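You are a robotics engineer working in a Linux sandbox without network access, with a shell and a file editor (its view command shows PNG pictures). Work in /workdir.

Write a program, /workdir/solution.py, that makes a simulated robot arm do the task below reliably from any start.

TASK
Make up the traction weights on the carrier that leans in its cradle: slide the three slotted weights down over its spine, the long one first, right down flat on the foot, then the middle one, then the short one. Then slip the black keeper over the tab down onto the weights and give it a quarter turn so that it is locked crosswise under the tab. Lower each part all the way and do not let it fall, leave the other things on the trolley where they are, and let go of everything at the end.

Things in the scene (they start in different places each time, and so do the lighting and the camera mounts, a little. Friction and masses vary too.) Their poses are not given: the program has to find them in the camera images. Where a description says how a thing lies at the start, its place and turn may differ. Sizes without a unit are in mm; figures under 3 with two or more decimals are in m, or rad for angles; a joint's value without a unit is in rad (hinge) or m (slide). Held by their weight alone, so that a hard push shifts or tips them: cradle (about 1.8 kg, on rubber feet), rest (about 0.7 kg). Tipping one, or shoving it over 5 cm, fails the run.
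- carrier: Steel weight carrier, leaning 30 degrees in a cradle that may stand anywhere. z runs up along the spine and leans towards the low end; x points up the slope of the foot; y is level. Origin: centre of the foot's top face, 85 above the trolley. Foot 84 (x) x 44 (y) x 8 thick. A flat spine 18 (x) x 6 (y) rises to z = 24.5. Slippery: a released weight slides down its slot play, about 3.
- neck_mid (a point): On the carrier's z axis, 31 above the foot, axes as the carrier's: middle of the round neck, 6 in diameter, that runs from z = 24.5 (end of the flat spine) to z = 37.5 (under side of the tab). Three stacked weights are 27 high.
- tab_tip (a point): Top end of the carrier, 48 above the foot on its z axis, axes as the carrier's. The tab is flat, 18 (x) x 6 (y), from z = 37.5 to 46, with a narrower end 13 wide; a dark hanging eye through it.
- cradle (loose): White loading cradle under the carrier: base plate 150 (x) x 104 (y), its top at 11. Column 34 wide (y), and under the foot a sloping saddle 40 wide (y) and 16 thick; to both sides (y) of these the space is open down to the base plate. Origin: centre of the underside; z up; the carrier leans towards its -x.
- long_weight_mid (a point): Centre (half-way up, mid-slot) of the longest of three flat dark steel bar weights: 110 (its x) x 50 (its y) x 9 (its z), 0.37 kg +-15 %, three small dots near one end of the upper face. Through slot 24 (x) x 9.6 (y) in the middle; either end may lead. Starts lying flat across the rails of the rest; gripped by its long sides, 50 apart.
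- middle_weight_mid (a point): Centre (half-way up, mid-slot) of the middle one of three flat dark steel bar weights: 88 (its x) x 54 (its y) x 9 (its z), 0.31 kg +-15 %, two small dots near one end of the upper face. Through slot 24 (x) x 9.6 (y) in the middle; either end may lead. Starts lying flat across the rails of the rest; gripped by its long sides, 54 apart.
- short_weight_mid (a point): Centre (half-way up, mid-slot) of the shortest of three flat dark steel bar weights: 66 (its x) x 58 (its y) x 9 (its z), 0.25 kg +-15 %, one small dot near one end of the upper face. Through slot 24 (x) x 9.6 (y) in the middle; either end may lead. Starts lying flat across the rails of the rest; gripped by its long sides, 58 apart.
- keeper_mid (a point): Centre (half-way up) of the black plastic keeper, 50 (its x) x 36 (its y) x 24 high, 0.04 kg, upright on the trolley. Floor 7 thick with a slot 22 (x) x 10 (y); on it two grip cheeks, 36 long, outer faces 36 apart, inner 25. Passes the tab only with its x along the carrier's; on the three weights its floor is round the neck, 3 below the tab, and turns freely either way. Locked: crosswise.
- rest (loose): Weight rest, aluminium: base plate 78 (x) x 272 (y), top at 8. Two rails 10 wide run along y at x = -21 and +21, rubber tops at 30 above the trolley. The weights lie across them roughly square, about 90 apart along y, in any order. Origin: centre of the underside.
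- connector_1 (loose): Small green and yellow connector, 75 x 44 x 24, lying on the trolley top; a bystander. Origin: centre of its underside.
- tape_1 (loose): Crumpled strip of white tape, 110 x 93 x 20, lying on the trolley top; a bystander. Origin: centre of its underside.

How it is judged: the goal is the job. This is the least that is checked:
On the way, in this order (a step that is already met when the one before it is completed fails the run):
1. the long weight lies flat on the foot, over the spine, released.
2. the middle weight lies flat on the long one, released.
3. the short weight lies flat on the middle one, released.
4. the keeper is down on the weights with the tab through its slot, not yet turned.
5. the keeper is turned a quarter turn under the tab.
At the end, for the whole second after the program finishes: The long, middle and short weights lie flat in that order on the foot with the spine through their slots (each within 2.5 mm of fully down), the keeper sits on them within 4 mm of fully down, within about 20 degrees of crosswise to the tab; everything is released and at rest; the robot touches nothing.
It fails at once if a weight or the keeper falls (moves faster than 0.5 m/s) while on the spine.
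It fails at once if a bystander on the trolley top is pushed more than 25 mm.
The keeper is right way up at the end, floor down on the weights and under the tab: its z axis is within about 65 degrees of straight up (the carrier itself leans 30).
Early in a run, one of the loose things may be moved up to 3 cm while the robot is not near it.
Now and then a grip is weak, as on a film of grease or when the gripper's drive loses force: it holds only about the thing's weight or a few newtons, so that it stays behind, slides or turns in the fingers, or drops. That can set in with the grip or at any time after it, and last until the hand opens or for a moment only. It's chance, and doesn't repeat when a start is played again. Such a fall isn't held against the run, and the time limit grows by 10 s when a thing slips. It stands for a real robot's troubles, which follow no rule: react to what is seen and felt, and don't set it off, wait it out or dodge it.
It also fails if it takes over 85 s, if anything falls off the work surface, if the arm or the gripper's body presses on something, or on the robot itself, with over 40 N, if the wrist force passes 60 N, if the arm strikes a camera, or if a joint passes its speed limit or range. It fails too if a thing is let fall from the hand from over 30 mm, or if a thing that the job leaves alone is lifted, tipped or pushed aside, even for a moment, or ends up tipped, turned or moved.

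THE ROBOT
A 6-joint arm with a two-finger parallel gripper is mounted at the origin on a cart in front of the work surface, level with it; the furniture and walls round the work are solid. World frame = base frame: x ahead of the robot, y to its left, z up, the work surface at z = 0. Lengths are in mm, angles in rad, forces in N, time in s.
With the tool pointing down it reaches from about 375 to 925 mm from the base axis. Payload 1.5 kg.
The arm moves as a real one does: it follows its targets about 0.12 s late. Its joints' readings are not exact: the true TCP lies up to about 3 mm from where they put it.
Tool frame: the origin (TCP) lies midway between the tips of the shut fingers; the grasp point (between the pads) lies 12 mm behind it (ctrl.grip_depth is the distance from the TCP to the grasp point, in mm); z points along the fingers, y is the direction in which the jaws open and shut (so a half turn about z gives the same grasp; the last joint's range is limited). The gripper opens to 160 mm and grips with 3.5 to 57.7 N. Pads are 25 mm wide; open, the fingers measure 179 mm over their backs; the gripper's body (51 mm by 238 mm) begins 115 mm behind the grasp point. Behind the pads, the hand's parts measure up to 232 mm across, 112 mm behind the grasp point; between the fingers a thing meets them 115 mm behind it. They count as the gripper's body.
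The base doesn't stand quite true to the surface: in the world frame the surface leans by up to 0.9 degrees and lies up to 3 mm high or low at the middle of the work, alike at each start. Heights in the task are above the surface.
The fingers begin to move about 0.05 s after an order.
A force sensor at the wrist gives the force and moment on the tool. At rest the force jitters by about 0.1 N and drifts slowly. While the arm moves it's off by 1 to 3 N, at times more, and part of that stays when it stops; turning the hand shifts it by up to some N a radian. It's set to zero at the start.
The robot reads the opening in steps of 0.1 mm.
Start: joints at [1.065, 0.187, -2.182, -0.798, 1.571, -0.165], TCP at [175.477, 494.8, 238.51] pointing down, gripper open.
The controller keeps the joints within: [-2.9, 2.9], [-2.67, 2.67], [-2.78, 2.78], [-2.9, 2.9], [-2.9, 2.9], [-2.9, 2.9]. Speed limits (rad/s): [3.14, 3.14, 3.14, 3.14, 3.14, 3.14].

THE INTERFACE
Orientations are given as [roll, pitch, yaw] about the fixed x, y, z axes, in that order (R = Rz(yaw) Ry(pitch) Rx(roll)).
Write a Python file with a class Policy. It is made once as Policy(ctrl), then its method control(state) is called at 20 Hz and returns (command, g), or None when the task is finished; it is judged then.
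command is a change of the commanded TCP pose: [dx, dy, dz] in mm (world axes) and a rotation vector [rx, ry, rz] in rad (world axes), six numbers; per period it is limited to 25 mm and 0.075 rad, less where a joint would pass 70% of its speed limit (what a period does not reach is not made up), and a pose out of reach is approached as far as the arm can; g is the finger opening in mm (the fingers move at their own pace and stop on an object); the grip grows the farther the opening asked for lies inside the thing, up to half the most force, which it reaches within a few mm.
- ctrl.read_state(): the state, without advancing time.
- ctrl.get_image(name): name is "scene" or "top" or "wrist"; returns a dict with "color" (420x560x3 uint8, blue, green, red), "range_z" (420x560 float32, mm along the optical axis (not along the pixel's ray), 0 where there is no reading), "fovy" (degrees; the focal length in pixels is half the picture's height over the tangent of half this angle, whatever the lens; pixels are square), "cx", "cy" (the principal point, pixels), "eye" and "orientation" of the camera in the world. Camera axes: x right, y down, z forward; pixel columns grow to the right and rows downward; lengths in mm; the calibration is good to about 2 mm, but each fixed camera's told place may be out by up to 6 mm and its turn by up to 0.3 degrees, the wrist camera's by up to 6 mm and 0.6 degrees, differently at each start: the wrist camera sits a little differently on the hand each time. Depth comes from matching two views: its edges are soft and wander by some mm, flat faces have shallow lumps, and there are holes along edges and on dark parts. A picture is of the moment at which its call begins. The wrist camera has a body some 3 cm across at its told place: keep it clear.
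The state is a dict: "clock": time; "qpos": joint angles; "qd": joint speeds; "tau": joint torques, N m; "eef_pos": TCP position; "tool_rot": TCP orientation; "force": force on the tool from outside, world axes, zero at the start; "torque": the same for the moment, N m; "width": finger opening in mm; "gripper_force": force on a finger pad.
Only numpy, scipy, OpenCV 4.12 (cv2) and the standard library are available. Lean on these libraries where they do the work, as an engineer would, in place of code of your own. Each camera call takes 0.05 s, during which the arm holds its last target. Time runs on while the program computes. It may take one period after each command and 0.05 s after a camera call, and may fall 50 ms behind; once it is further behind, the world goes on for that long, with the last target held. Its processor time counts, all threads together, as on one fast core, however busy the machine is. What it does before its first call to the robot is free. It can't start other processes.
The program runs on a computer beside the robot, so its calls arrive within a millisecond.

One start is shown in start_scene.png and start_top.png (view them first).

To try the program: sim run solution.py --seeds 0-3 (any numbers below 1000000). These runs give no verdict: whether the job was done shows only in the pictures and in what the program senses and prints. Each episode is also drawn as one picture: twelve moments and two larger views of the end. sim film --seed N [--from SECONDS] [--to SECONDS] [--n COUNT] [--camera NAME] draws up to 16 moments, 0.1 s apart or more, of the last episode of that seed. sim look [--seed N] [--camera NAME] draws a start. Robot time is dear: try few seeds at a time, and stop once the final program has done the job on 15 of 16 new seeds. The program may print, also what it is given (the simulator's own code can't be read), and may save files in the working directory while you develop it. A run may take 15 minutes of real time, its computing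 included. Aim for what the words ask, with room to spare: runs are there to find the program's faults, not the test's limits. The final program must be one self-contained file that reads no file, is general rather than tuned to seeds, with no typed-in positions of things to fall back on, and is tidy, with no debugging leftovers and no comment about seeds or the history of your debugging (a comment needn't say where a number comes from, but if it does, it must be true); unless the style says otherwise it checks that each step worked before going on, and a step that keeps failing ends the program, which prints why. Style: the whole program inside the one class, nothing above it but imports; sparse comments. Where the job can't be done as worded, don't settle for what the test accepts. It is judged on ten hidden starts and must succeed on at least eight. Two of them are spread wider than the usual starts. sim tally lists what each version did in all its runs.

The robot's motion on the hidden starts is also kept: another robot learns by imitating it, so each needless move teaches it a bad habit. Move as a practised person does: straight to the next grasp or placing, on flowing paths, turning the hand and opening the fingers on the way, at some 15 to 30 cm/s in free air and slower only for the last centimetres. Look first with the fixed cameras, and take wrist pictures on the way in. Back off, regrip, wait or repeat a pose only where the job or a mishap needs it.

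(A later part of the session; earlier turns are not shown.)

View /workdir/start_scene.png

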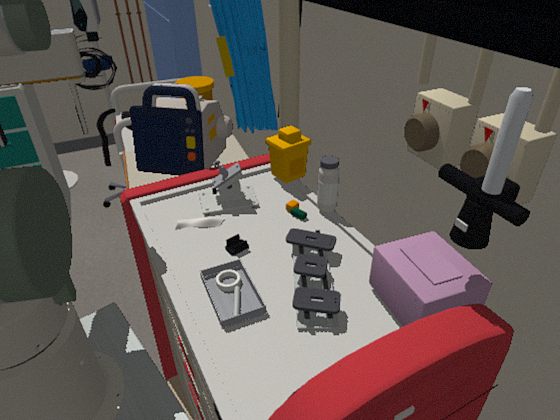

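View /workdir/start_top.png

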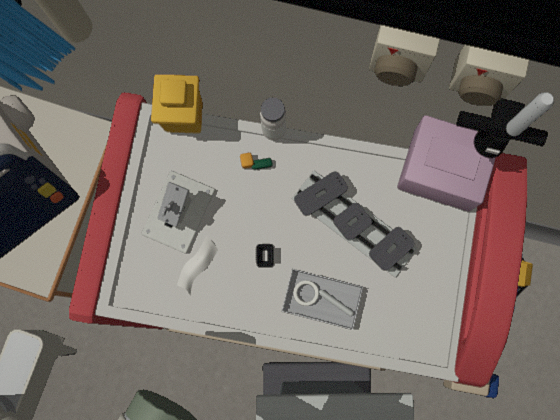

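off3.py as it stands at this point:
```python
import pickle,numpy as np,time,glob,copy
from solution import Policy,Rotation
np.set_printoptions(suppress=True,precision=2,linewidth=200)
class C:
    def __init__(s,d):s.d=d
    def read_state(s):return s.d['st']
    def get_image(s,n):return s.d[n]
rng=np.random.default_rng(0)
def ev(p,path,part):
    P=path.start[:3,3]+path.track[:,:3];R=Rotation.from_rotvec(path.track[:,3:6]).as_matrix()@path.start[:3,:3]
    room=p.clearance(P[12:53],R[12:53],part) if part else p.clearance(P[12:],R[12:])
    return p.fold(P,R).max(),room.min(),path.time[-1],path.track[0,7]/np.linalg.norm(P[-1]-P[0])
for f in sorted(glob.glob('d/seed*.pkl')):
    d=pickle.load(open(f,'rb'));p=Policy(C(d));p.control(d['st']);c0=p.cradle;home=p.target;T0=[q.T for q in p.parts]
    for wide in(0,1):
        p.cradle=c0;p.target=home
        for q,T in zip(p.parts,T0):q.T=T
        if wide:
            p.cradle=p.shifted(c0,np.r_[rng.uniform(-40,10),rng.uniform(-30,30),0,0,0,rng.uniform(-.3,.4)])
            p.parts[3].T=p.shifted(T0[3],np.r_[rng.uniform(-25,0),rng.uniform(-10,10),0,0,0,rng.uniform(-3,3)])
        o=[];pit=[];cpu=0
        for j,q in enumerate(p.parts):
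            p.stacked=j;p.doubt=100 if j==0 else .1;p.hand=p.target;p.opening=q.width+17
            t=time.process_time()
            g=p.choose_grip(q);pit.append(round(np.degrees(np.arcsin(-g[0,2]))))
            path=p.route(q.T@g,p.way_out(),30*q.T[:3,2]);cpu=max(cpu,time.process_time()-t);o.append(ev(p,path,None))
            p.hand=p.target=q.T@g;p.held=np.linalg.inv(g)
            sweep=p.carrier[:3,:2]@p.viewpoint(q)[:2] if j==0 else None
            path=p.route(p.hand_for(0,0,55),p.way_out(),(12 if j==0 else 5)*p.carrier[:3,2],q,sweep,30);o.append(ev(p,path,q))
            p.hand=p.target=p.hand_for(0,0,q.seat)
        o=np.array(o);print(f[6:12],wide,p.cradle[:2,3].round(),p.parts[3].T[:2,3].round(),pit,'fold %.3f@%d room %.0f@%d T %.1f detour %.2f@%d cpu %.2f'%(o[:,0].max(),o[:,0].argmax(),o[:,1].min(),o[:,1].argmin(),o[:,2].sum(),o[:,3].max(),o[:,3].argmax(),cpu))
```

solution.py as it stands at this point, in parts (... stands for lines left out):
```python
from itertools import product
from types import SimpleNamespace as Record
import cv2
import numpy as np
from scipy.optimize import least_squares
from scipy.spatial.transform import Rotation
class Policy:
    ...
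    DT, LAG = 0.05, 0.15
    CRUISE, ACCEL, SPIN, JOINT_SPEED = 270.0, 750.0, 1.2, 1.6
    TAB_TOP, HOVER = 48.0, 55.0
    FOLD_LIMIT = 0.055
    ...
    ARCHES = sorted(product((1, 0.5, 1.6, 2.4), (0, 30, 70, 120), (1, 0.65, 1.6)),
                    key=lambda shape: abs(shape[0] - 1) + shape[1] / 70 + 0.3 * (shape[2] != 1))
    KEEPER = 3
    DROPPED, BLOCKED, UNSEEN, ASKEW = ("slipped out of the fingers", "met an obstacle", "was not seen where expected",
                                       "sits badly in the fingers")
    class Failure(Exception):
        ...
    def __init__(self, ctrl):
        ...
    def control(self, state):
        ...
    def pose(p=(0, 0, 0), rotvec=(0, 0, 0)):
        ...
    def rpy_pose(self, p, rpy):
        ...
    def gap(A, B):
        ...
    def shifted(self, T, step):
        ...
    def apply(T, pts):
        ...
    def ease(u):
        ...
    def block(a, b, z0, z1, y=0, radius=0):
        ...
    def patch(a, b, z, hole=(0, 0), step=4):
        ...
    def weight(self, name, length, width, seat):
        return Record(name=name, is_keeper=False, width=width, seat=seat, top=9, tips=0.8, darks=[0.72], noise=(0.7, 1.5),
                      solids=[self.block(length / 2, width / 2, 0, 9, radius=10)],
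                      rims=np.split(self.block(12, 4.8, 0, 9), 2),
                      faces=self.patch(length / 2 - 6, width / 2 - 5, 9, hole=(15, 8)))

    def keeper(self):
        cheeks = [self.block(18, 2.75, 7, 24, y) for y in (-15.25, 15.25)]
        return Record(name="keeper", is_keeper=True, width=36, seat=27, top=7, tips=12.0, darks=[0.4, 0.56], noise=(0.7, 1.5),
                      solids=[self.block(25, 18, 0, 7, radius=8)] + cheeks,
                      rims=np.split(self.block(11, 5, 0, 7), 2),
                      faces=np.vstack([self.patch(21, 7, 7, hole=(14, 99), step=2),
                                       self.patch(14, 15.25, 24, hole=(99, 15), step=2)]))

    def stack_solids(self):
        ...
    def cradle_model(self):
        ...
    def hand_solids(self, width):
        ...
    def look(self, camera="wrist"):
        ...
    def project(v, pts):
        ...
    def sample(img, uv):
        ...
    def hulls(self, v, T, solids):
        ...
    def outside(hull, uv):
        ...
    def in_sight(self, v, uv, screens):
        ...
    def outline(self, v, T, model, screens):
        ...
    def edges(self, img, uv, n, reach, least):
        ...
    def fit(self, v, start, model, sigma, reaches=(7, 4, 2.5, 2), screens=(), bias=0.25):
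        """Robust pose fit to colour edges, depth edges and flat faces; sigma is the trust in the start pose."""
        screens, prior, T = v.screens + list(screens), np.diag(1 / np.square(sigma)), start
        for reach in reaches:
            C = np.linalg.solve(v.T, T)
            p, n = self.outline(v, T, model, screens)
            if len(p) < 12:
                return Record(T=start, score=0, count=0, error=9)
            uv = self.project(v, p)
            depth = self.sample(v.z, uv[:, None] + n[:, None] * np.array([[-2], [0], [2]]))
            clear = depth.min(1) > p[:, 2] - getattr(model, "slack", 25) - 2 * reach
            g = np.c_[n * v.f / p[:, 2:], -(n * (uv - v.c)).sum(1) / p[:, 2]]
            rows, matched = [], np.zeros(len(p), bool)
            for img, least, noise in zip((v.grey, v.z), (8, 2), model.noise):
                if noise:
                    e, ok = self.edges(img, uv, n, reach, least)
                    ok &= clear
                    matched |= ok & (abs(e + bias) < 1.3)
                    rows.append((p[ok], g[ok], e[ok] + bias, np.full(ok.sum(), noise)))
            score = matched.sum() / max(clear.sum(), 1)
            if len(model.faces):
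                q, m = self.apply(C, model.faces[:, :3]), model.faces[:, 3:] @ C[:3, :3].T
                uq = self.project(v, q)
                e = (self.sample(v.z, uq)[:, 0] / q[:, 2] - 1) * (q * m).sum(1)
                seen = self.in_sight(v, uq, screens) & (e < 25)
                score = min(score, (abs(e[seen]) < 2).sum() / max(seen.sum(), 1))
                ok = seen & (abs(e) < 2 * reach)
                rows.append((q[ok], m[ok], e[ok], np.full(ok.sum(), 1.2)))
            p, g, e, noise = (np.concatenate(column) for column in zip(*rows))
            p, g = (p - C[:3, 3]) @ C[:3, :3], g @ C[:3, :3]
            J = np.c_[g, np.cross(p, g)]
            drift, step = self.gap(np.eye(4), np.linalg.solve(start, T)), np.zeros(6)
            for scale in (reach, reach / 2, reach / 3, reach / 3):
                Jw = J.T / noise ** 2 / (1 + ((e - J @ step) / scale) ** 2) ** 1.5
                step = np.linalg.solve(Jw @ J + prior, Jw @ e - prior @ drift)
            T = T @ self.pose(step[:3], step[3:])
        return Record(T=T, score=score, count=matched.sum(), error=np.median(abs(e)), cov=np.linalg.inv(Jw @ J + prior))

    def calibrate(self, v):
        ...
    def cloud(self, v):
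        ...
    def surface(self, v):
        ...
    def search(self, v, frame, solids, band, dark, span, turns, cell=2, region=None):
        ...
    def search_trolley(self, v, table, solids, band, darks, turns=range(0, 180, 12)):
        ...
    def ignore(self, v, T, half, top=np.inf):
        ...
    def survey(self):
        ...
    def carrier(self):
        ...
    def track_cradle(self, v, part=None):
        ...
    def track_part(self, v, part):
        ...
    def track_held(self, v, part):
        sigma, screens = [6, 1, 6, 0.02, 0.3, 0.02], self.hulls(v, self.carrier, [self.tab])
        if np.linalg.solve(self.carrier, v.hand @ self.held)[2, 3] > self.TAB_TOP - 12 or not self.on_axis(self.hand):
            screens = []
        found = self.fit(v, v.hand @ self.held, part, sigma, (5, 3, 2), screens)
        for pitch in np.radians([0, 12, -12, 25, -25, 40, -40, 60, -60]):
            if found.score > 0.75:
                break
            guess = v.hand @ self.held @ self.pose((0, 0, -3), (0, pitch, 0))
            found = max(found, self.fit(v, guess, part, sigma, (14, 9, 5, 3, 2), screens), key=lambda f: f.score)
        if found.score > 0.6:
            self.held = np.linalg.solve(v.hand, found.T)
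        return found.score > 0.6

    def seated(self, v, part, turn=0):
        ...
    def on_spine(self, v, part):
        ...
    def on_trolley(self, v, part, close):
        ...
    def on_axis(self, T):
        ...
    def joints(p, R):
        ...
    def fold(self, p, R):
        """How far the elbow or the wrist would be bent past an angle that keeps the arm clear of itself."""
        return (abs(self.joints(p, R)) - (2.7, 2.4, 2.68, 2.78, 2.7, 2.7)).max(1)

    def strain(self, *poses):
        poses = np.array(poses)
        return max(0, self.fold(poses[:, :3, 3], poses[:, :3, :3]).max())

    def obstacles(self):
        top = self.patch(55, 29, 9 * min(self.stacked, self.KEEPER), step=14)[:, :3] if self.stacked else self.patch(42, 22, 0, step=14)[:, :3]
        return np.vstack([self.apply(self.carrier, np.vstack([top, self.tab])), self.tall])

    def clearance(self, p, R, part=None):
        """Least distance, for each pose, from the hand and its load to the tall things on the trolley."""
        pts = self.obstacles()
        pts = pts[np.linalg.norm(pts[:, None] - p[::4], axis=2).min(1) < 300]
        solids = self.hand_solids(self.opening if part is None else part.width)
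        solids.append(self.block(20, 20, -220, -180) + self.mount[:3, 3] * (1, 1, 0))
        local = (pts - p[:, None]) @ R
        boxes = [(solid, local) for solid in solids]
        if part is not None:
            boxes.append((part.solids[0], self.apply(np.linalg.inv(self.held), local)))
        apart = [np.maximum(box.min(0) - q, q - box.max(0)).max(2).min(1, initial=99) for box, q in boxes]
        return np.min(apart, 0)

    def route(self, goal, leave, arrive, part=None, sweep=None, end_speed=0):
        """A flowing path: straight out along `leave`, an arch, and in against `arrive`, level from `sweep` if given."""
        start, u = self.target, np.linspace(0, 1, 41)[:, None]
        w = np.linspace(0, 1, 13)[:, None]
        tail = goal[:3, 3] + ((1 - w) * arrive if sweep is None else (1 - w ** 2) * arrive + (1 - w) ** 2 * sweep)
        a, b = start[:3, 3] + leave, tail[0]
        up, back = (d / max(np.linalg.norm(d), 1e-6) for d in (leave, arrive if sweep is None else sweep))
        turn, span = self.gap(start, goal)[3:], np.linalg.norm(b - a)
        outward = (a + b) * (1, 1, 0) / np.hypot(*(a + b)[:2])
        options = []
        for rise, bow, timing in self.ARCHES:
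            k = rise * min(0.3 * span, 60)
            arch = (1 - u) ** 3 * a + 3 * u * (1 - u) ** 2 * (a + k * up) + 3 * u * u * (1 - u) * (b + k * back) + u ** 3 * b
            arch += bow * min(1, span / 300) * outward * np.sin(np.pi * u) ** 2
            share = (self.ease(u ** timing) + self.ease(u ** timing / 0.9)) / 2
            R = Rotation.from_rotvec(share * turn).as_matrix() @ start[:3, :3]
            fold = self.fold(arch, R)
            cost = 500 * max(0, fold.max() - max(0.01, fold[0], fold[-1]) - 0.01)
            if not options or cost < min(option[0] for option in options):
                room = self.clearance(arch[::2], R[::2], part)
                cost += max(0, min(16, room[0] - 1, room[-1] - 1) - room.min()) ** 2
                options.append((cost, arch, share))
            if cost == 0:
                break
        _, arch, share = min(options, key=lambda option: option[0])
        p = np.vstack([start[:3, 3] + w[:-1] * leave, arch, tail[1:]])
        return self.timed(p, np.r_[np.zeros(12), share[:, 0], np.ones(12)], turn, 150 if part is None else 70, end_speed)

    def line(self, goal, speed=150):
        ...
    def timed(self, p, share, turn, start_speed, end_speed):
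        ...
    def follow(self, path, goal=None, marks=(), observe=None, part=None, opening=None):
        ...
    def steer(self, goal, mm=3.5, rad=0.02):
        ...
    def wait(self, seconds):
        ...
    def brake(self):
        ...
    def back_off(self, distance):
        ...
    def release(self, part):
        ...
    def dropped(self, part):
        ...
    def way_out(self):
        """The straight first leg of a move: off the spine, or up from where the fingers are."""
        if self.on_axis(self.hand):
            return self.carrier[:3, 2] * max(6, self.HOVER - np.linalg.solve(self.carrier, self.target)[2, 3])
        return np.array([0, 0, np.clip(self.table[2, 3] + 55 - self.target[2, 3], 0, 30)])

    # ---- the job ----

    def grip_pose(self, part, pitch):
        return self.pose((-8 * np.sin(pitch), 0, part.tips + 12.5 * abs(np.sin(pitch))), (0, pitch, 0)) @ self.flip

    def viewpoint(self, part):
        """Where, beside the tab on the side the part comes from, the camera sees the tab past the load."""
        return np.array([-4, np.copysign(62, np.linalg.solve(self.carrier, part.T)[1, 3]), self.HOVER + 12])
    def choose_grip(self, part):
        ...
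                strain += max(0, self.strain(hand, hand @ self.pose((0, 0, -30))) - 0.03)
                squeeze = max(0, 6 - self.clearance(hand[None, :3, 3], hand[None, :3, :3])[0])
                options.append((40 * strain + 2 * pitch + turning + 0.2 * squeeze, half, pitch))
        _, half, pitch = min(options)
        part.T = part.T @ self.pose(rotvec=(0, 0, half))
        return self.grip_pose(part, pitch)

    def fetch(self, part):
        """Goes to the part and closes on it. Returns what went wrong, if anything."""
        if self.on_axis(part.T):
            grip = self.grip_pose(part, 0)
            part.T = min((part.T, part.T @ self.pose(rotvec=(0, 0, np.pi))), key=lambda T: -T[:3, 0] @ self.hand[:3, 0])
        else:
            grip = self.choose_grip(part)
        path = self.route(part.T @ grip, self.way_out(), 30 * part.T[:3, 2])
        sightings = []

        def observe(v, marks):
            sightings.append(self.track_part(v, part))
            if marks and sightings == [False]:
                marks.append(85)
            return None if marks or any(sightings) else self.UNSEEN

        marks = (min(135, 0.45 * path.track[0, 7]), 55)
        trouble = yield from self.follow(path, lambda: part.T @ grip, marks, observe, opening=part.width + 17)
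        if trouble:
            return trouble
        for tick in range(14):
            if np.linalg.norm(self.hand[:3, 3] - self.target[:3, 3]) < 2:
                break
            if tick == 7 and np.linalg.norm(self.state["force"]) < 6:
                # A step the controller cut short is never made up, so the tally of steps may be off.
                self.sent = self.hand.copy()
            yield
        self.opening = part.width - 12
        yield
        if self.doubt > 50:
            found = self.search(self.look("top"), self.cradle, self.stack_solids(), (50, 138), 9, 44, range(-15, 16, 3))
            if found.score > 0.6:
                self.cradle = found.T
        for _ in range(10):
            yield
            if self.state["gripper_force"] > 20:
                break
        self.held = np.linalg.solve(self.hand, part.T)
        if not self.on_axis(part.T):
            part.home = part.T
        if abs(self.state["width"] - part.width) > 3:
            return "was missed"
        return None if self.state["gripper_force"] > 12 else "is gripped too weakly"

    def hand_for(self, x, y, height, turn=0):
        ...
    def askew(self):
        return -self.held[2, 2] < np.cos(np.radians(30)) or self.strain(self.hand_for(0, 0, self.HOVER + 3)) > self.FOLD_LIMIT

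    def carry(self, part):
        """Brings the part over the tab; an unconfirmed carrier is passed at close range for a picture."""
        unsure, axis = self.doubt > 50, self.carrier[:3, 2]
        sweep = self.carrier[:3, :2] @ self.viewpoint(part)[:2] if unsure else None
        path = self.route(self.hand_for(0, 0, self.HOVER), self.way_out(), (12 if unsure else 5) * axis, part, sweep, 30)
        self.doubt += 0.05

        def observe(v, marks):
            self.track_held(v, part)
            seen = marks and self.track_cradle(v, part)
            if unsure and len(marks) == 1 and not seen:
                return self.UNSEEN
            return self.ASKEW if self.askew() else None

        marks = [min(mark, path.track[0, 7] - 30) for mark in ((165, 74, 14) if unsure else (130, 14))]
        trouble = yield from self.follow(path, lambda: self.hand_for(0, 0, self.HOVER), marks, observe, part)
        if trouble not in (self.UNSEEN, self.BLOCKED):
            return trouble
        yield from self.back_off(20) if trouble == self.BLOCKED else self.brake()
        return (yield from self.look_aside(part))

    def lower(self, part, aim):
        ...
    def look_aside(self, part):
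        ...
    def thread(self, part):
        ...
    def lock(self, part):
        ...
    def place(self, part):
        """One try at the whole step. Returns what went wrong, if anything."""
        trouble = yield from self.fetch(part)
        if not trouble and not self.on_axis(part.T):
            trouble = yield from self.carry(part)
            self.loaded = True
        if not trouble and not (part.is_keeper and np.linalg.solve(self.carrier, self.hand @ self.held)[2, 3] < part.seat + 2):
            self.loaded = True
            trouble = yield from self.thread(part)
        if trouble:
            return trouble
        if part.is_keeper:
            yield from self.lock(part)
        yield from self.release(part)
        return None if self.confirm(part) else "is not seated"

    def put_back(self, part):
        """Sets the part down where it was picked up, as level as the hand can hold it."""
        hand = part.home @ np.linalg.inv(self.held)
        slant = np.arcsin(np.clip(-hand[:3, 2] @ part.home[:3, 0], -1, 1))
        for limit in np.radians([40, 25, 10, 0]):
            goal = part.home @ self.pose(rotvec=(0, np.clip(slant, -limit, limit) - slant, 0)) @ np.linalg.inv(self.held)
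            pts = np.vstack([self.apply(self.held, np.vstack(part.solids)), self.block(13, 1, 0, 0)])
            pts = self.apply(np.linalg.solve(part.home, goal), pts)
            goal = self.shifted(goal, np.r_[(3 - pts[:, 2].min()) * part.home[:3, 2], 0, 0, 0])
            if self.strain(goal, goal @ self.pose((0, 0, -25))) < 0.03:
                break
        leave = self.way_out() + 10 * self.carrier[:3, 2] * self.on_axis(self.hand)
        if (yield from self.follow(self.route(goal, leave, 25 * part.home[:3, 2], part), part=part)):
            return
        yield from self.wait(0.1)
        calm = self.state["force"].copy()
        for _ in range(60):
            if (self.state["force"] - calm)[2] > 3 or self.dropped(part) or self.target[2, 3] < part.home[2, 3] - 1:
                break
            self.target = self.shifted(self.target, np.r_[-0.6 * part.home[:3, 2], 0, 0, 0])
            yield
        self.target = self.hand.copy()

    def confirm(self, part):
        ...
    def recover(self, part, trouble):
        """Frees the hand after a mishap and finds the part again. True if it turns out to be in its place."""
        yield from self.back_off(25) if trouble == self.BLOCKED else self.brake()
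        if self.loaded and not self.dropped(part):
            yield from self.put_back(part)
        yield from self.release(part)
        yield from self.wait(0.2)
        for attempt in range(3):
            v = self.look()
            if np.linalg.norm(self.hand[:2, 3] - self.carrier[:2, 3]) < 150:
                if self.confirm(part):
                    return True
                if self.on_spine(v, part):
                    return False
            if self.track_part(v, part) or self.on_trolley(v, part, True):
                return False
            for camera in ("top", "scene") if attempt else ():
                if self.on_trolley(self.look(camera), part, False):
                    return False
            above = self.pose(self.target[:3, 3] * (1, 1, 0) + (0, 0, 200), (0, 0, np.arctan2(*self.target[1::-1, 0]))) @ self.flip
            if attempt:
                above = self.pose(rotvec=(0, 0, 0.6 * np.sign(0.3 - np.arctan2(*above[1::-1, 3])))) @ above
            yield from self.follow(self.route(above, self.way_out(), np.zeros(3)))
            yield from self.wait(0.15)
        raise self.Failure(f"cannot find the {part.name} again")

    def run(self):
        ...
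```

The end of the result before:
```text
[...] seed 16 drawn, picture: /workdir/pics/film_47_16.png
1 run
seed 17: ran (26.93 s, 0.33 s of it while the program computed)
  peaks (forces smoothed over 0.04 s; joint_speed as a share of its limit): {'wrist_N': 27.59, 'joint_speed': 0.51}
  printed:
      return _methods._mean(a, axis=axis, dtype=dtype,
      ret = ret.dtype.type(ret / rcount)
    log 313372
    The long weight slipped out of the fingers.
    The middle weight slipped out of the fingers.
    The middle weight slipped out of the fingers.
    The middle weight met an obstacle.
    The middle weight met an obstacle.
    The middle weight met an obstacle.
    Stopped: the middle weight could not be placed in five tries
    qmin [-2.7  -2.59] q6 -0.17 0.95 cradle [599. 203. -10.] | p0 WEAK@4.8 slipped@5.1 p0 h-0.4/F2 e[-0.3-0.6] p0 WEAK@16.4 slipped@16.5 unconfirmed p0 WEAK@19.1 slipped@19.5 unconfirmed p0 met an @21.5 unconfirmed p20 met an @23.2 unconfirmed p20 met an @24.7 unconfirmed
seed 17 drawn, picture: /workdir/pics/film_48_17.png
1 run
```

```bash
cd /workdir; cut -c1-180 d/r_313372.txt; grep -n -A12 INJECT d/r_290560.txt | cut -c1-170
```

View /workdir/pics/film_48_17.png

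```text
  0.00 survey ['0.99/178', '0.99/178', '0.98/177', '0.99/178', '0.99/178', '0.99/178', '0.99/178', '0.99/178'] [604.08 205.06   0.21   0.41   0.6   -9.  ]
  0.00 grip long weight [ 452.91 -134.75   28.66   -0.1     0.72  -51.  ] pitch 0.0
  0.00 follow [604.08 205.06] T 3.39 L 750.67 w 160.01 gf 0.0
  0.00 cpu 0.21
  2.88 part True ['0.99/164'] im 2 [ 457.5  -132.76   26.26    0.04    0.98  -49.57] hand [-70.  26.  75.]
  3.23 part True ['0.99/168'] im 3 [ 457.6  -133.03   26.57    0.11    0.59  -49.77] hand [-7.  2. 44.]
  3.73   -> None
  3.98 follow [602.41 207.35] T 2.14 L 420.53 w 49.72 gf 28.83
  4.67 INJECT air
  4.78 WEAK 0.0
  5.12   -> slipped out of the fingers
  5.67 part False ['0.18/21', '0.05/6'] im 5 [ 457.6  -133.03   26.57    0.11    0.59  -49.77] hand [-105.  185.  108.]
  5.67 on_trolley False [] im 5 [ 457.6  -133.03   26.57    0.11    0.59  -49.77]
  5.67 follow [602.41 207.35] T 1.01 L 64.7 w 67.91 gf 0.0
  6.78   -> None
  6.92 part False ['0.15/23', '0.05/6'] im 6 [ 457.6  -133.03   26.57    0.11    0.59  -49.77] hand [-107.  183.  171.]
  6.92 on_trolley True ['0.99/50'] im 6 [442.28   5.39  14.28   3.    16.92 155.24]
  6.92 grip long weight [442.28   5.39  14.28  -3.   -16.92 -24.76] pitch 0.0
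  6.92 follow [602.41 207.35] T 1.68 L 224.02 w 68.03 gf 0.0
  7.92 part True ['0.97/85'] im 7 [442.01   4.72  15.3   -2.6  -16.69 -24.86] hand [39. 30. 72.]
  8.28 part True ['1.00/145'] im 8 [442.48   4.33  15.82  -3.23 -16.92 -24.87] hand [ 7.  6. 39.]
  8.78   -> None
  9.03 follow [604.08 205.06] T 1.74 L 321.02 w 49.72 gf 28.84
  9.97 held True ['1.00/111'] im 10 [-0.9   0.1  -0.95  0.45  0.06 -0.23] on carrier [ -43.98 -138.86   72.9    -5.71    6.19   -9.2 ]
  9.97 cradle True ['0.79/181'] im 10 meas [-3.93 -0.06  0.61 -2.14  0.21 -3.67] est [577.71 206.8  125.63   0.43 -29.12 -10.4 ] doubt 1.31 hand [ -30. -142.   68.]
 10.38 held True ['1.00/111'] im 11 [-0.94  0.22 -0.98  0.16  0.23  0.04] on carrier [ -3.67 -58.33  62.68  -0.02   0.76   0.79]
 10.38 cradle True ['0.81/77'] im 11 meas [-0.19 -1.1  -0.13 -0.62 -0.16 -0.56] est [577.46 205.89 125.45   0.17 -29.25 -10.95] doubt 0.19 hand [ -2. -58.  63.]
 10.78 held True ['0.98/109'] im 12 [-0.79  0.13 -0.96  0.11  0.1   0.18] on carrier [ 0.22 -7.95 61.57  0.05 -0.06  0.33]
 10.93   -> None
 13.32 lower -0.4 F [1.98 1.29 8.74]
 13.32 held True ['0.96/102'] im 13 [-0.64 -0.04 -0.92  0.1   0.48  0.41] on carrier [ 1.02  0.4  -0.36  0.08  0.22  0.21]
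 13.53 seated True ['0.99/141'] im 14 [-3.59  0.25 -0.39  0.05  0.22  0.22]
 13.53 cradle True ['0.82/63'] im 14 meas [-0.3  -0.68 -0.33  0.6   0.46  0.38] est [577.26 205.28 125.05   0.53 -28.82 -10.54] doubt 0.09 hand [4. 0. 2.]
 13.53 grip middle weight [556.7    6.5   28.93  -0.17   0.71 -57.  ] pitch 0.0
 13.53 follow [598.49 202.47] T 1.94 L 331.39 w 61.92 gf 0.0
 14.82 part True ['0.97/125'] im 15 [560.47   7.03  26.07   0.13   0.99 -55.82] hand [-49.  25.  92.]
 15.18 part True ['0.99/151'] im 16 [560.61   6.93  26.34   0.23   0.62 -56.36] hand [-2. -1. 43.]
 15.62   -> None
 15.88 follow [598.49 202.47] T 1.64 L 284.35 w 53.68 gf 28.83
 16.43 WEAK 0.0
 16.48   -> slipped out of the fingers
 17.02 seated False ['0.46/11'] im 18 [-2.16  1.96  5.17  1.13  6.63  3.75]
 17.02 on_spine False ['0.50/13', '0.48/12', '0.00/0', '0.00/0', '0.00/0', '0.00/0', '0.00/0'] im 18 [560.61   6.93  26.34   0.23   0.62 -56.36]
 17.02 part True ['0.15/19', '0.96/116'] im 18 [552.75  26.35  26.43  -0.06   0.81 -42.05] hand [-25.  32.  96.]
 17.02 grip middle weight [552.75  26.35  26.43  -0.06   0.81 -42.05] pitch 0.0
 17.02 follow [598.49 202.47] T 0.97 L 108.16 w 71.87 gf 0.0
 17.68 part True ['0.97/147'] im 19 [552.91  26.18  26.64   0.05   0.7  -42.06] hand [-1.  3. 45.]
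 17.77 part True ['1.00/163'] im 20 [552.89  26.04  26.72  -0.07   0.48 -42.23] hand [-0. -2. 28.]
 18.23   -> None
 18.43 follow [598.49 202.47] T 1.56 L 267.36 w 53.79 gf 28.83
 19.02 INJECT air
 19.12 WEAK 0.21
 19.32 held False ['0.00/10', '0.00/21', '0.00/21', '0.00/19', '0.00/6', '0.00/13', '0.00/12', '0.00/28', '0.00/27', '0.07/18'] im 21 [ 0.03  0.02 -0.96  0.01 -0.01 -0.01] on carri
 19.32 cradle True ['0.83/50'] im 21 meas [-0.17  0.46  0.19  0.11 -0.22  0.04] est [577.21 205.45 125.08   0.56 -28.89 -10.53] doubt 0.13 hand [  2. -93.  66.]
 19.52   -> slipped out of the fingers
 20.07 seated False ['0.41/50'] im 23 [-3.04  2.91 -0.2  -0.46 -0.23 -0.12]
 20.07 on_spine False ['0.42/49', '0.48/55', '0.23/74', '0.42/49', '0.15/68', '0.21/59', '0.28/33'] im 23 [552.89  26.04  26.72  -0.07   0.48 -42.23]
 20.07 part False ['0.13/14', '0.10/12'] im 23 [552.89  26.04  26.72  -0.07   0.48 -42.23] hand [-110.  128.  131.]
 20.07 on_trolley True ['0.99/82'] im 23 [551.42  97.86  12.31  20.94   9.22 142.21]
 20.07 grip middle weight [551.42  97.86  12.31 -20.94  -9.22 -37.79] pitch 0.0
 20.07 follow [598.61 202.68] T 1.41 L 176.86 w 71.87 gf 0.0
 20.07 cpu 0.28
 21.28 part True ['1.00/140'] im 24 [551.39  97.47  12.29 -25.91  -6.11 -38.68] hand [-4. -4. 67.]
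 21.43 part True ['1.00/155'] im 25 [551.23  97.3   12.33 -25.2   -6.69 -38.32] hand [-5. -5. 36.]
 21.53   -> met an obstacle
 21.63 follow [598.61 202.68] T 0.46 L 25.0 w 70.96 gf 2.62
 22.13   -> None
 22.38 seated False ['0.44/16'] im 27 [-4.6   3.36  1.    0.78  1.32 -1.33]
 22.38 on_spine False ['0.43/16', '0.42/15', '0.00/13', '0.00/5', '0.00/0', '0.00/0', '0.00/0'] im 27 [551.23  97.3   12.33 -25.2   -6.69 -38.32]
 22.38 part True ['1.00/146'] im 27 [551.36  97.39  12.24 -25.47  -6.66 -38.37] hand [-4. -3. 56.]
 22.38 grip middle weight [551.36  97.39  12.24 -25.47  -6.66 -38.37] pitch 20.0
 22.38 follow [598.61 202.68] T 0.9 L 51.3 w 71.98 gf 0.0
 22.38 part True ['1.00/146'] im 28 [551.28  97.43  12.21 -25.21  -6.8  -38.37] hand [-4. -3. 56.]
 22.38 cpu 0.11
 23.18   -> met an obstacle
 23.28 follow [598.61 202.68] T 0.46 L 25.0 w 70.85 gf 11.22
 23.78   -> None
 24.03 seated False ['0.00/0'] im 30 [-2. -0.  9.  0.  0.  0.]
 24.03 on_spine False ['0.00/0', '0.00/0', '0.00/0', '0.00/0', '0.00/0', '0.00/0', '0.00/0'] im 30 [551.28  97.43  12.21 -25.21  -6.8  -38.37]
 24.03 part True ['0.98/134'] im 30 [551.34  97.59  12.27 -24.94  -7.3  -38.24] hand [ 9.  2. 50.]
 24.03 grip middle weight [551.34  97.59  12.27 -24.94  -7.3  -38.24] pitch 20.0
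 24.03 follow [598.61 202.68] T 0.73 L 55.14 w 71.98 gf 0.0
 24.33 part True ['0.99/135'] im 31 [551.3   97.59  12.28 -25.02  -7.36 -38.22] hand [ 9.  1. 51.]
 24.68   -> met an obstacle
 24.78 follow [598.61 202.68] T 0.46 L 25.0 w 70.96 gf 10.19
 25.28   -> None
 25.53 seated False ['0.00/0'] im 33 [-2. -0.  9.  0.  0.  0.]
 25.53 on_spine False ['0.00/0', '0.00/0', '0.00/0', '0.00/0', '0.00/0', '0.00/0', '0.00/0'] im 33 [551.3   97.59  12.28 -25.02  -7.36 -38.22]
 25.53 part True ['0.96/134'] im 33 [551.35  97.54  12.3  -25.22  -7.31 -38.26] hand [ 6.  3. 50.]
9:  3.92 INJECT stay
10-  4.02 WEAK 0.0
11-  4.37   -> slipped out of the fingers
12-  4.92 part True ['0.98/138'] im 5 [575.63  29.51  26.65  -0.43   0.91 -51.93] hand [-50.  13.  91.]
13-  4.92 grip long weight [575.63  29.51  26.65  -0.43   0.91 -51.93] pitch 0.0
14-  4.92 follow [563.37 260.67] T 1.02 L 111.15 w 67.91 gf 0.0
15-  5.57 part True ['0.99/164'] im 6 [575.96  28.94  26.69  -0.22   0.62 -52.09] hand [-2.  2. 45.]
16-  5.67 part True ['0.96/172'] im 7 [575.88  29.01  26.64  -0.03   0.49 -52.19] hand [ 0. -1. 29.]
17-  6.12   -> None
18-  6.32 follow [567.37 260.47] T 1.88 L 308.25 w 49.72 gf 28.84
19-  7.37 held True ['1.00/116'] im 9 [-0.24  0.04 -0.81 -0.27  0.48  0.18] on carrier [   8.29 -146.89   46.95   -5.23    8.4   -15.45]
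20-  7.37 cradle True ['0.31/46', '0.80/106'] im 9 meas [-8.87  5.51  2.71 -4.56 -0.3  -7.99] est [536.01 266.67 126.55   0.39 -29.34 -12.28] doubt 1.4 hand [  38. -148. 
21-  7.82 held True ['1.00/116'] im 10 [-0.22  0.1  -0.83  0.09  0.61  0.22] on carrier [  3.15 -52.97  61.18   1.19   0.66   1.2 ]
--
39: 17.12 INJECT spine
40- 17.22 held True ['0.86/89'] im 18 [-4.43  0.05 -7.4   0.03  0.08  0.14] on carrier [-3.02  0.05  8.72 -0.09 -0.28 -0.1 ]
41- 17.22 WEAK 0.0
42- 17.37 lower 5.38 F [1.92 0.91 2.7 ]
43- 17.37 held True ['0.94/96'] im 19 [-4.2  -0.16 -4.09 -0.14  0.11  0.18] on carrier [-3.1   0.    8.7  -0.2  -0.1   0.03]
44- 17.57 seated True ['0.97/131'] im 20 [-3.07  0.04  8.74 -0.27 -0.02 -0.1 ]
45- 17.57 cradle True ['0.87/74'] im 20 meas [-0.05  0.12 -0.19 -0.07  0.02  0.05] est [536.64 265.53 126.35   0.55 -28.91 -11.64] doubt 0.11 hand [ 5.  0. 14.]
46- 17.57 grip short weight [ 461.95 -127.12   29.79   -0.2     0.68  -54.  ] pitch 0.0
47- 17.57 follow [558.01 262.33] T 2.54 L 502.49 w 67.35 gf 0.0
48- 19.42 part True ['0.38/47', '0.96/119'] im 21 [ 464.83 -118.7    26.83   -0.09    0.97  -56.94] hand [-53.  41.  84.]
49- 19.77 part True ['1.00/131'] im 22 [ 464.66 -119.08   27.02   -0.09    0.37  -56.91] hand [-4.  4. 49.]
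50- 20.27   -> None
51- 20.52 follow [558.01 262.33] T 2.3 L 459.7 w 57.74 gf 28.85
52: 20.87 INJECT low
53- 20.97 WEAK 0.0
54- 21.37   -> slipped out of the fingers
55- 21.92 part True ['0.96/114'] im 23 [ 466.3  -116.54   26.58    0.11    0.93  -57.64] hand [-102.   78.   98.]
56- 21.92 grip short weight [ 466.3  -116.54   26.58    0.11    0.93  -57.64] pitch 0.0
57- 21.92 follow [558.01 262.33] T 1.25 L 181.96 w 75.94 gf 0.0
58- 22.72 part True ['0.99/128'] im 24 [ 466.39 -117.02   26.89    0.09    0.46  -57.44] hand [-10.  10.  58.]
59- 22.87 part True ['0.99/135'] im 25 [ 466.28 -116.93   26.96    0.05    0.65  -57.39] hand [-0. -1. 37.]
60- 23.32   -> None
61- 23.57 follow [558.01 262.33] T 2.29 L 457.46 w 57.74 gf 28.85
62- 25.22 held True ['1.00/122'] im 26 [-0.49  0.21 -1.17 -0.08 -0.87  0.08] on carrier [ -0.67 -95.8   80.4   -2.79   4.6   -9.1 ]
63- 25.22 cradle True ['0.80/53'] im 26 meas [ 0.08  1.67  0.38 -0.2  -0.14 -0.52] est [536.7  266.02 126.46   0.58 -28.95 -11.81] doubt 0.15 hand [  0. -97.  81.]
64- 25.82 held True ['0.94/116'] im 27 [-0.35  0.07 -1.18 -0.09 -0.28  0.17] on carrier [-0.71 -1.42 64.94  0.03  0.77  0.05]
```

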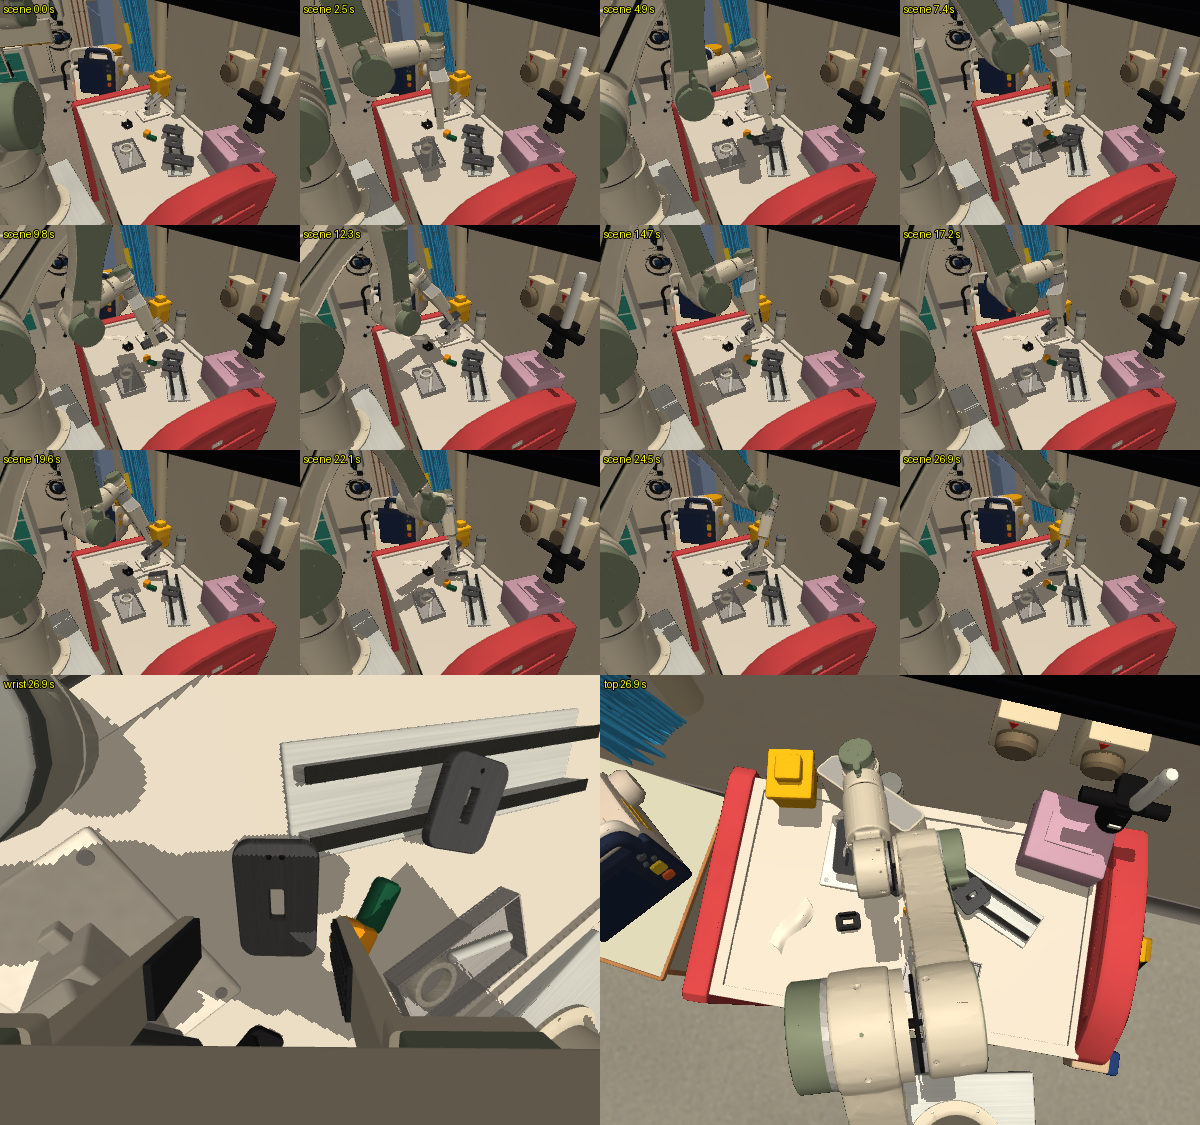

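```bash
cd /workdir; python3 - <<'E'
s=open('solution.py').read()
def rep(a,b,new):
    global s
    i=s.index(a);j=s.index(b,i) if b else len(s);s=s[:i]+new+s[j:]
def sub(a,b):
    global s
    assert s.count(a)==1,a;s=s.replace(a,b)
sub("error=np.median(abs(e)), cov","error=np.median(np.r_[abs(e), 9]), cov")
rep("    def clearance(","        solids.append(self.block(20",'''    def clearance(self, p, R, pts, width, part=None):
        """Least distance, for each pose, from the hand and its load to the given points."""
        pts = pts[np.linalg.norm(pts[:, None] - p[::4], axis=2).min(1) < 300]
        solids = self.hand_solids(width)
''')
sub("room = self.clearance(arch[::2], R[::2], part)","room = self.clearance(arch[::2], R[::2], self.obstacles(), 76 if part is None else part.width, part)")
rep("    def obstacles(","    def clearance(",'''    def obstacles(self):
        tops = [self.patch(42, 22, 0, step=14)] + [self.patch(*p.solids[0].max(0)[:2] + 2, p.seat + p.top, step=14)
                                                   for p in self.parts[:self.stacked]]
        return np.vstack([self.apply(self.carrier, np.vstack([np.vstack(tops)[:, :3], self.tab])), self.tall])

''')
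rep("    def grip_pose(","    def fetch(",'''    def grip_pose(self, part, pitch=0, roll=0, shift=0):
        rise = part.tips + 12.5 * abs(np.sin(pitch)) - part.width / 2 * abs(np.sin(roll))
        return self.pose(rotvec=(roll, 0, 0)) @ self.pose((shift - 8 * np.sin(pitch), 0, rise), (0, pitch, 0)) @ self.flip

    def viewpoint(self, part):
        """Where, beside the tab on the side the part comes from, the camera sees the tab past the load."""
        return np.array([-4, np.copysign(62, np.linalg.solve(self.carrier, part.T)[1, 3]), self.HOVER + 12])

    def strain_at_carrier(self, part, grip):
        side = self.viewpoint(part)
        poses = [self.carrier @ self.pose(p) @ grip for p in ((0, 0, part.seat), (0, 0, self.HOVER + 6), side * (1, 0.5, 1), side)]
        strain = self.strain(*poses[:2]) + max(0, self.strain(poses[2]) - 0.02)
        if self.doubt > 50:
            # The cradle has not been seen from close by yet and may have been nudged towards the robot.
            nudge = np.r_[-25 * self.cradle[:2, 3] / np.hypot(*self.cradle[:2, 3]), 0, 0, 0, 0]
            strain += max(0, self.strain(*(self.shifted(pose, nudge) for pose in poses)) - self.FOLD_LIMIT)
        return strain

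    def choose_grip(self, part):
        """Picks the end that leads, and departs from a square, central grip only as far as reach and room ask."""
        options, obstacles, fallen = [], self.obstacles(), part.clutter is not None
        for pitch in np.radians((-12, 0, 8, 16) if fallen else (0, 4, 8, 12, 16, 20)):
            base = 2 * abs(pitch) + 40 * self.strain_at_carrier(part, self.grip_pose(part, pitch)) * (0.2 if fallen else 1)
            for half, level, shift in product((0, np.pi), range(1 + fallen), (0, -10, 10)[:1 + 2 * fallen]):
                T = part.T @ self.pose(rotvec=(0, 0, half))
                grip = self.grip_pose(part, pitch, -level * np.arcsin(T[2, 1]), shift)
                hand = T @ grip
                at = hand[None, :3, 3], hand[None, :3, :3]
                cost = base + np.arccos(np.clip(T[:2, 0] @ self.cradle[:2, 0], -1, 1)) + level + 0.04 * abs(shift)
                cost += 40 * max(0, self.strain(hand, hand @ self.pose((0, 0, -30))) - 0.03)
                cost += 0.3 * max(0, 6 - self.clearance(*at, obstacles, part.width + 17)[0])
                if fallen:
                    cost += 0.6 * max(0, -self.clearance(*at, part.clutter, part.width + 12)[0])
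                options.append((cost, T, grip))
        _, part.T, grip = min(options, key=lambda option: option[0])
        return grip

''')
sub("grip = self.grip_pose(part, 0)","grip = self.grip_pose(part)")
sub("marks, observe, opening=part.width + 17)","marks, observe,\n                                         opening=part.width + (17 if part.clutter is None else 12))")
s=s.replace("is_keeper=False, ","is_keeper=False, home=None, clutter=None, ").replace("is_keeper=True, ","is_keeper=True, home=None, clutter=None, ")
sub("        if not self.on_axis(part.T):\n            part.home","        if part.home is None:\n            part.home")
sub("        return -self.held[2, 2] < np.cos(np.radians(30)) or self.strain(self.hand_for(0, 0, self.HOVER + 3)) > self.FOLD_LIMIT\n",
'''        pitch, roll = np.degrees(np.arcsin(abs(self.held[:2, 2])))
        return pitch > 30 or roll > 7 or self.strain(self.hand_for(0, 0, self.HOVER + 3)) > self.FOLD_LIMIT
''')
sub("sigma, screens = [6, 1, 6, 0.02, 0.3, 0.02]","sigma, screens = [6, 2, 6, 0.05, 0.3, 0.03]")
rep("        hand = part.home @ np.linalg.inv(self.held)","            if self.strain(goal, goal @",'''        home = min((part.home, part.home @ self.pose(rotvec=(0, 0, np.pi))), key=lambda T: -T[:3, 0] @ self.hand[:3, 0])
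        slant = np.arctan2(-self.held[0, 2], -self.held[2, 2])
        pts = np.vstack([self.apply(self.held, np.vstack(part.solids)), self.block(13, part.width / 2, 0, 0)])
        for limit in np.radians([40, 25, 10, 0]):
            turned = self.pose(rotvec=(0, np.clip(slant, -limit, limit), 0)) @ self.flip
            centre = (turned @ self.held)[:2, 3]
            goal = home @ self.pose((*-centre, 4 - self.apply(turned, pts)[:, 2].min())) @ turned
''')
sub("        leave = self.way_out() + 10","        part.T = home\n        leave = self.way_out() + 10")
sub('''            trouble = yield from self.carry(part)
            self.loaded = True
''','''            self.loaded = True
            trouble = self.ASKEW if self.askew() else (yield from self.carry(part))
''')
sub('''            if self.track_part(v, part) or self.on_trolley(v, part, True):
                return False
''','''            if self.track_part(v, part) or self.on_trolley(v, part, True):
                pts = self.cloud(v)[::2]
                q = self.apply(np.linalg.inv(part.T), pts)
                part.clutter = pts[(abs(q[:, :2]) < 60).all(1) & (abs(q[:, 1]) > part.width / 2 + 4)]
                return False
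''')
open('solution.py','w').write(s)
E
sed -i 's/room=p.clearance(P\[12:53\],R\[12:53\],part) if part else p.clearance(P\[12:\],R\[12:\])/room=p.clearance(P[12:53],R[12:53],p.obstacles(),part.width,part) if part else p.clearance(P[12:],R[12:],p.obstacles(),p.opening)/' off3.py; python3 off3.py | grep -v "room 12"
t(){ sed "s/PLANX/$1/" inj.txt > inj1.txt; python3 mkdev.py inj1.txt; sim run dev.py --seeds $2; }; t "{0:'air',1:'air',2:'air',3:'air'}" 17-19
```

```text
3.pkl 0 [493. 203.] [376. 196.] [16, 4, 4, 8] fold -0.006@5 room 11@0 T 16.3 detour 1.51@6 cpu 0.10
3.pkl 1 [468. 198.] [354. 199.] [20, 12, 12, 12] fold 0.042@7 room 6@6 T 16.6 detour 1.52@4 cpu 0.02
x28754 1 [493. 240.] [376. 288.] [12, 0, 0, 0] fold 0.013@3 room 11@6 T 17.0 detour 1.90@6 cpu 0.12
x29056 0 [565. 228.] [408. 219.] [0, 0, 0, 0] fold -0.070@5 room 10@0 T 16.7 detour 1.44@6 cpu 0.06
x29056 1 [542. 207.] [403. 213.] [0, 0, 0, 0] fold -0.023@5 room 10@0 T 16.7 detour 1.48@6 cpu 0.02
seed 17: stopped at 36.53 s: the program stopped with an error, or used up its computing time (36.53 s, 0.53 s of it while the program computed)
  peaks (forces smoothed over 0.04 s; joint_speed as a share of its limit): {'wrist_N': 6.48, 'joint_speed': 0.51}
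  printed:
    Traceback (most recent call last):
      File "/workdir/dev.py", line 1004, in control
        r=_c(s,st)
      File "/workdir/dev.py", line 955, in control
        r=super().control(st)
      File "/workdir/dev.py", line 53, in control
        next(self.job)
        ~~~~^^^^^^^^^^
      File "/workdir/dev.py", line 929, in run
        if (yield from self.recover(part, trouble)):
            ^^^^^^^^^^^^^^^^^^^^^^^^^^^^^^^^^^^^^^
      File "/workdir/dev.py", line 901, in recover
        if self.confirm(part):
           ~~~~~~~~~~~~^^^^^^
      File "/workdir/dev.py", line 979, in confirm
        old=s.carrier;r=super().confirm(part);s.note('e'+str(np.linalg.solve(old,s.carrier@s.pose((0,0,46)))[:2,3].round(1)).replace(' ','',1) if r else 'unconfirmed');return r
                        ~~~~~~~~~~~~~~~^^^^^^
      File "/workdir/dev.py", line 882, in confirm
        v = self.look()
      File "/workdir/dev.py", line 144, in look
        im = self.ctrl.get_image(camera)
      File "/workdir/dev.py", line 943, in get_image
        s.put('im',s.ims[-1]);return im
        ~~~~~^^^^^^^^^^^^^^^^
      File "/workdir/dev.py", line 945, in put
        if s.k: pickle.dump((kind,x),s.f);s.f.flush()
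                ~~~~~~~~~~~^^^^^^^^^^^^^^
    OSError: [Errno 27] File too large
    log 313372
    The long weight slipped out of the fingers.
    The middle weight slipped out of the fingers.
    The short weight slipped out of the fingers.
    The keeper slipped out of the fingers.
seed 18: stopped at 17.97 s: the force at the wrist passed 60 N (17.97 s, 0.33 s of it while the program computed)
  peaks (forces smoothed over 0.04 s; joint_speed as a share of its limit): {'wrist_N': 65.26, 'joint_speed': 0.52}
  printed:
    log 287544
    The long weight sits badly in the fingers.
    The middle weight slipped out of the fingers.
    The middle weight was not seen where expected.
seed 19: stopped at 38.68 s: the program stopped with an error, or used up its computing time (38.68 s, 0.53 s of it while the program computed)
  peaks (forces smoothed over 0.04 s; joint_speed as a share of its limit): {'wrist_N': 9.51, 'joint_speed': 0.5}
  printed:
    Traceback (most recent call last):
      File "/workdir/dev.py", line 1004, in control
        r=_c(s,st)
      File "/workdir/dev.py", line 955, in control
        r=super().control(st)
      File "/workdir/dev.py", line 53, in control
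        next(self.job)
        ~~~~^^^^^^^^^^
      File "/workdir/dev.py", line 925, in run
        trouble = yield from self.place(part)
                  ^^^^^^^^^^^^^^^^^^^^^^^^^^^
      File "/workdir/dev.py", line 843, in place
        trouble = yield from self.fetch(part)
                  ^^^^^^^^^^^^^^^^^^^^^^^^^^^
      File "/workdir/dev.py", line 689, in fetch
        trouble = yield from self.follow(path, lambda: part.T @ grip, marks, observe,
                  ^^^^^^^^^^^^^^^^^^^^^^^^^^^^^^^^^^^^^^^^^^^^^^^^^^^^^^^^^^^^^^^^^^^
      File "/workdir/dev.py", line 990, in follow
        r=yield from super().follow(path,*a,**k)
          ^^^^^^^^^^^^^^^^^^^^^^^^^^^^^^^^^^^^^^
      File "/workdir/dev.py", line 580, in follow
        trouble = observe(self.look(), marks)
                          ~~~~~~~~~^^
      File "/workdir/dev.py", line 144, in look
        im = self.ctrl.get_image(camera)
      File "/workdir/dev.py", line 943, in get_image
        s.put('im',s.ims[-1]);return im
        ~~~~~^^^^^^^^^^^^^^^^
      File "/workdir/dev.py", line 945, in put
        if s.k: pickle.dump((kind,x),s.f);s.f.flush()
                ~~~~~~~~~~~^^^^^^^^^^^^^^
    OSError: [Errno 27] File too large
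    log 298095
    The long weight slipped out of the fingers.
    The middle weight slipped out of the fingers.
    The short weight slipped out of the fingers.
seed 17 drawn, picture: /workdir/pics/film_51_17.png
seed 18 drawn, picture: /workdir/pics/film_51_18.png
seed 19 drawn, picture: /workdir/pics/film_51_19.png
3 run
```

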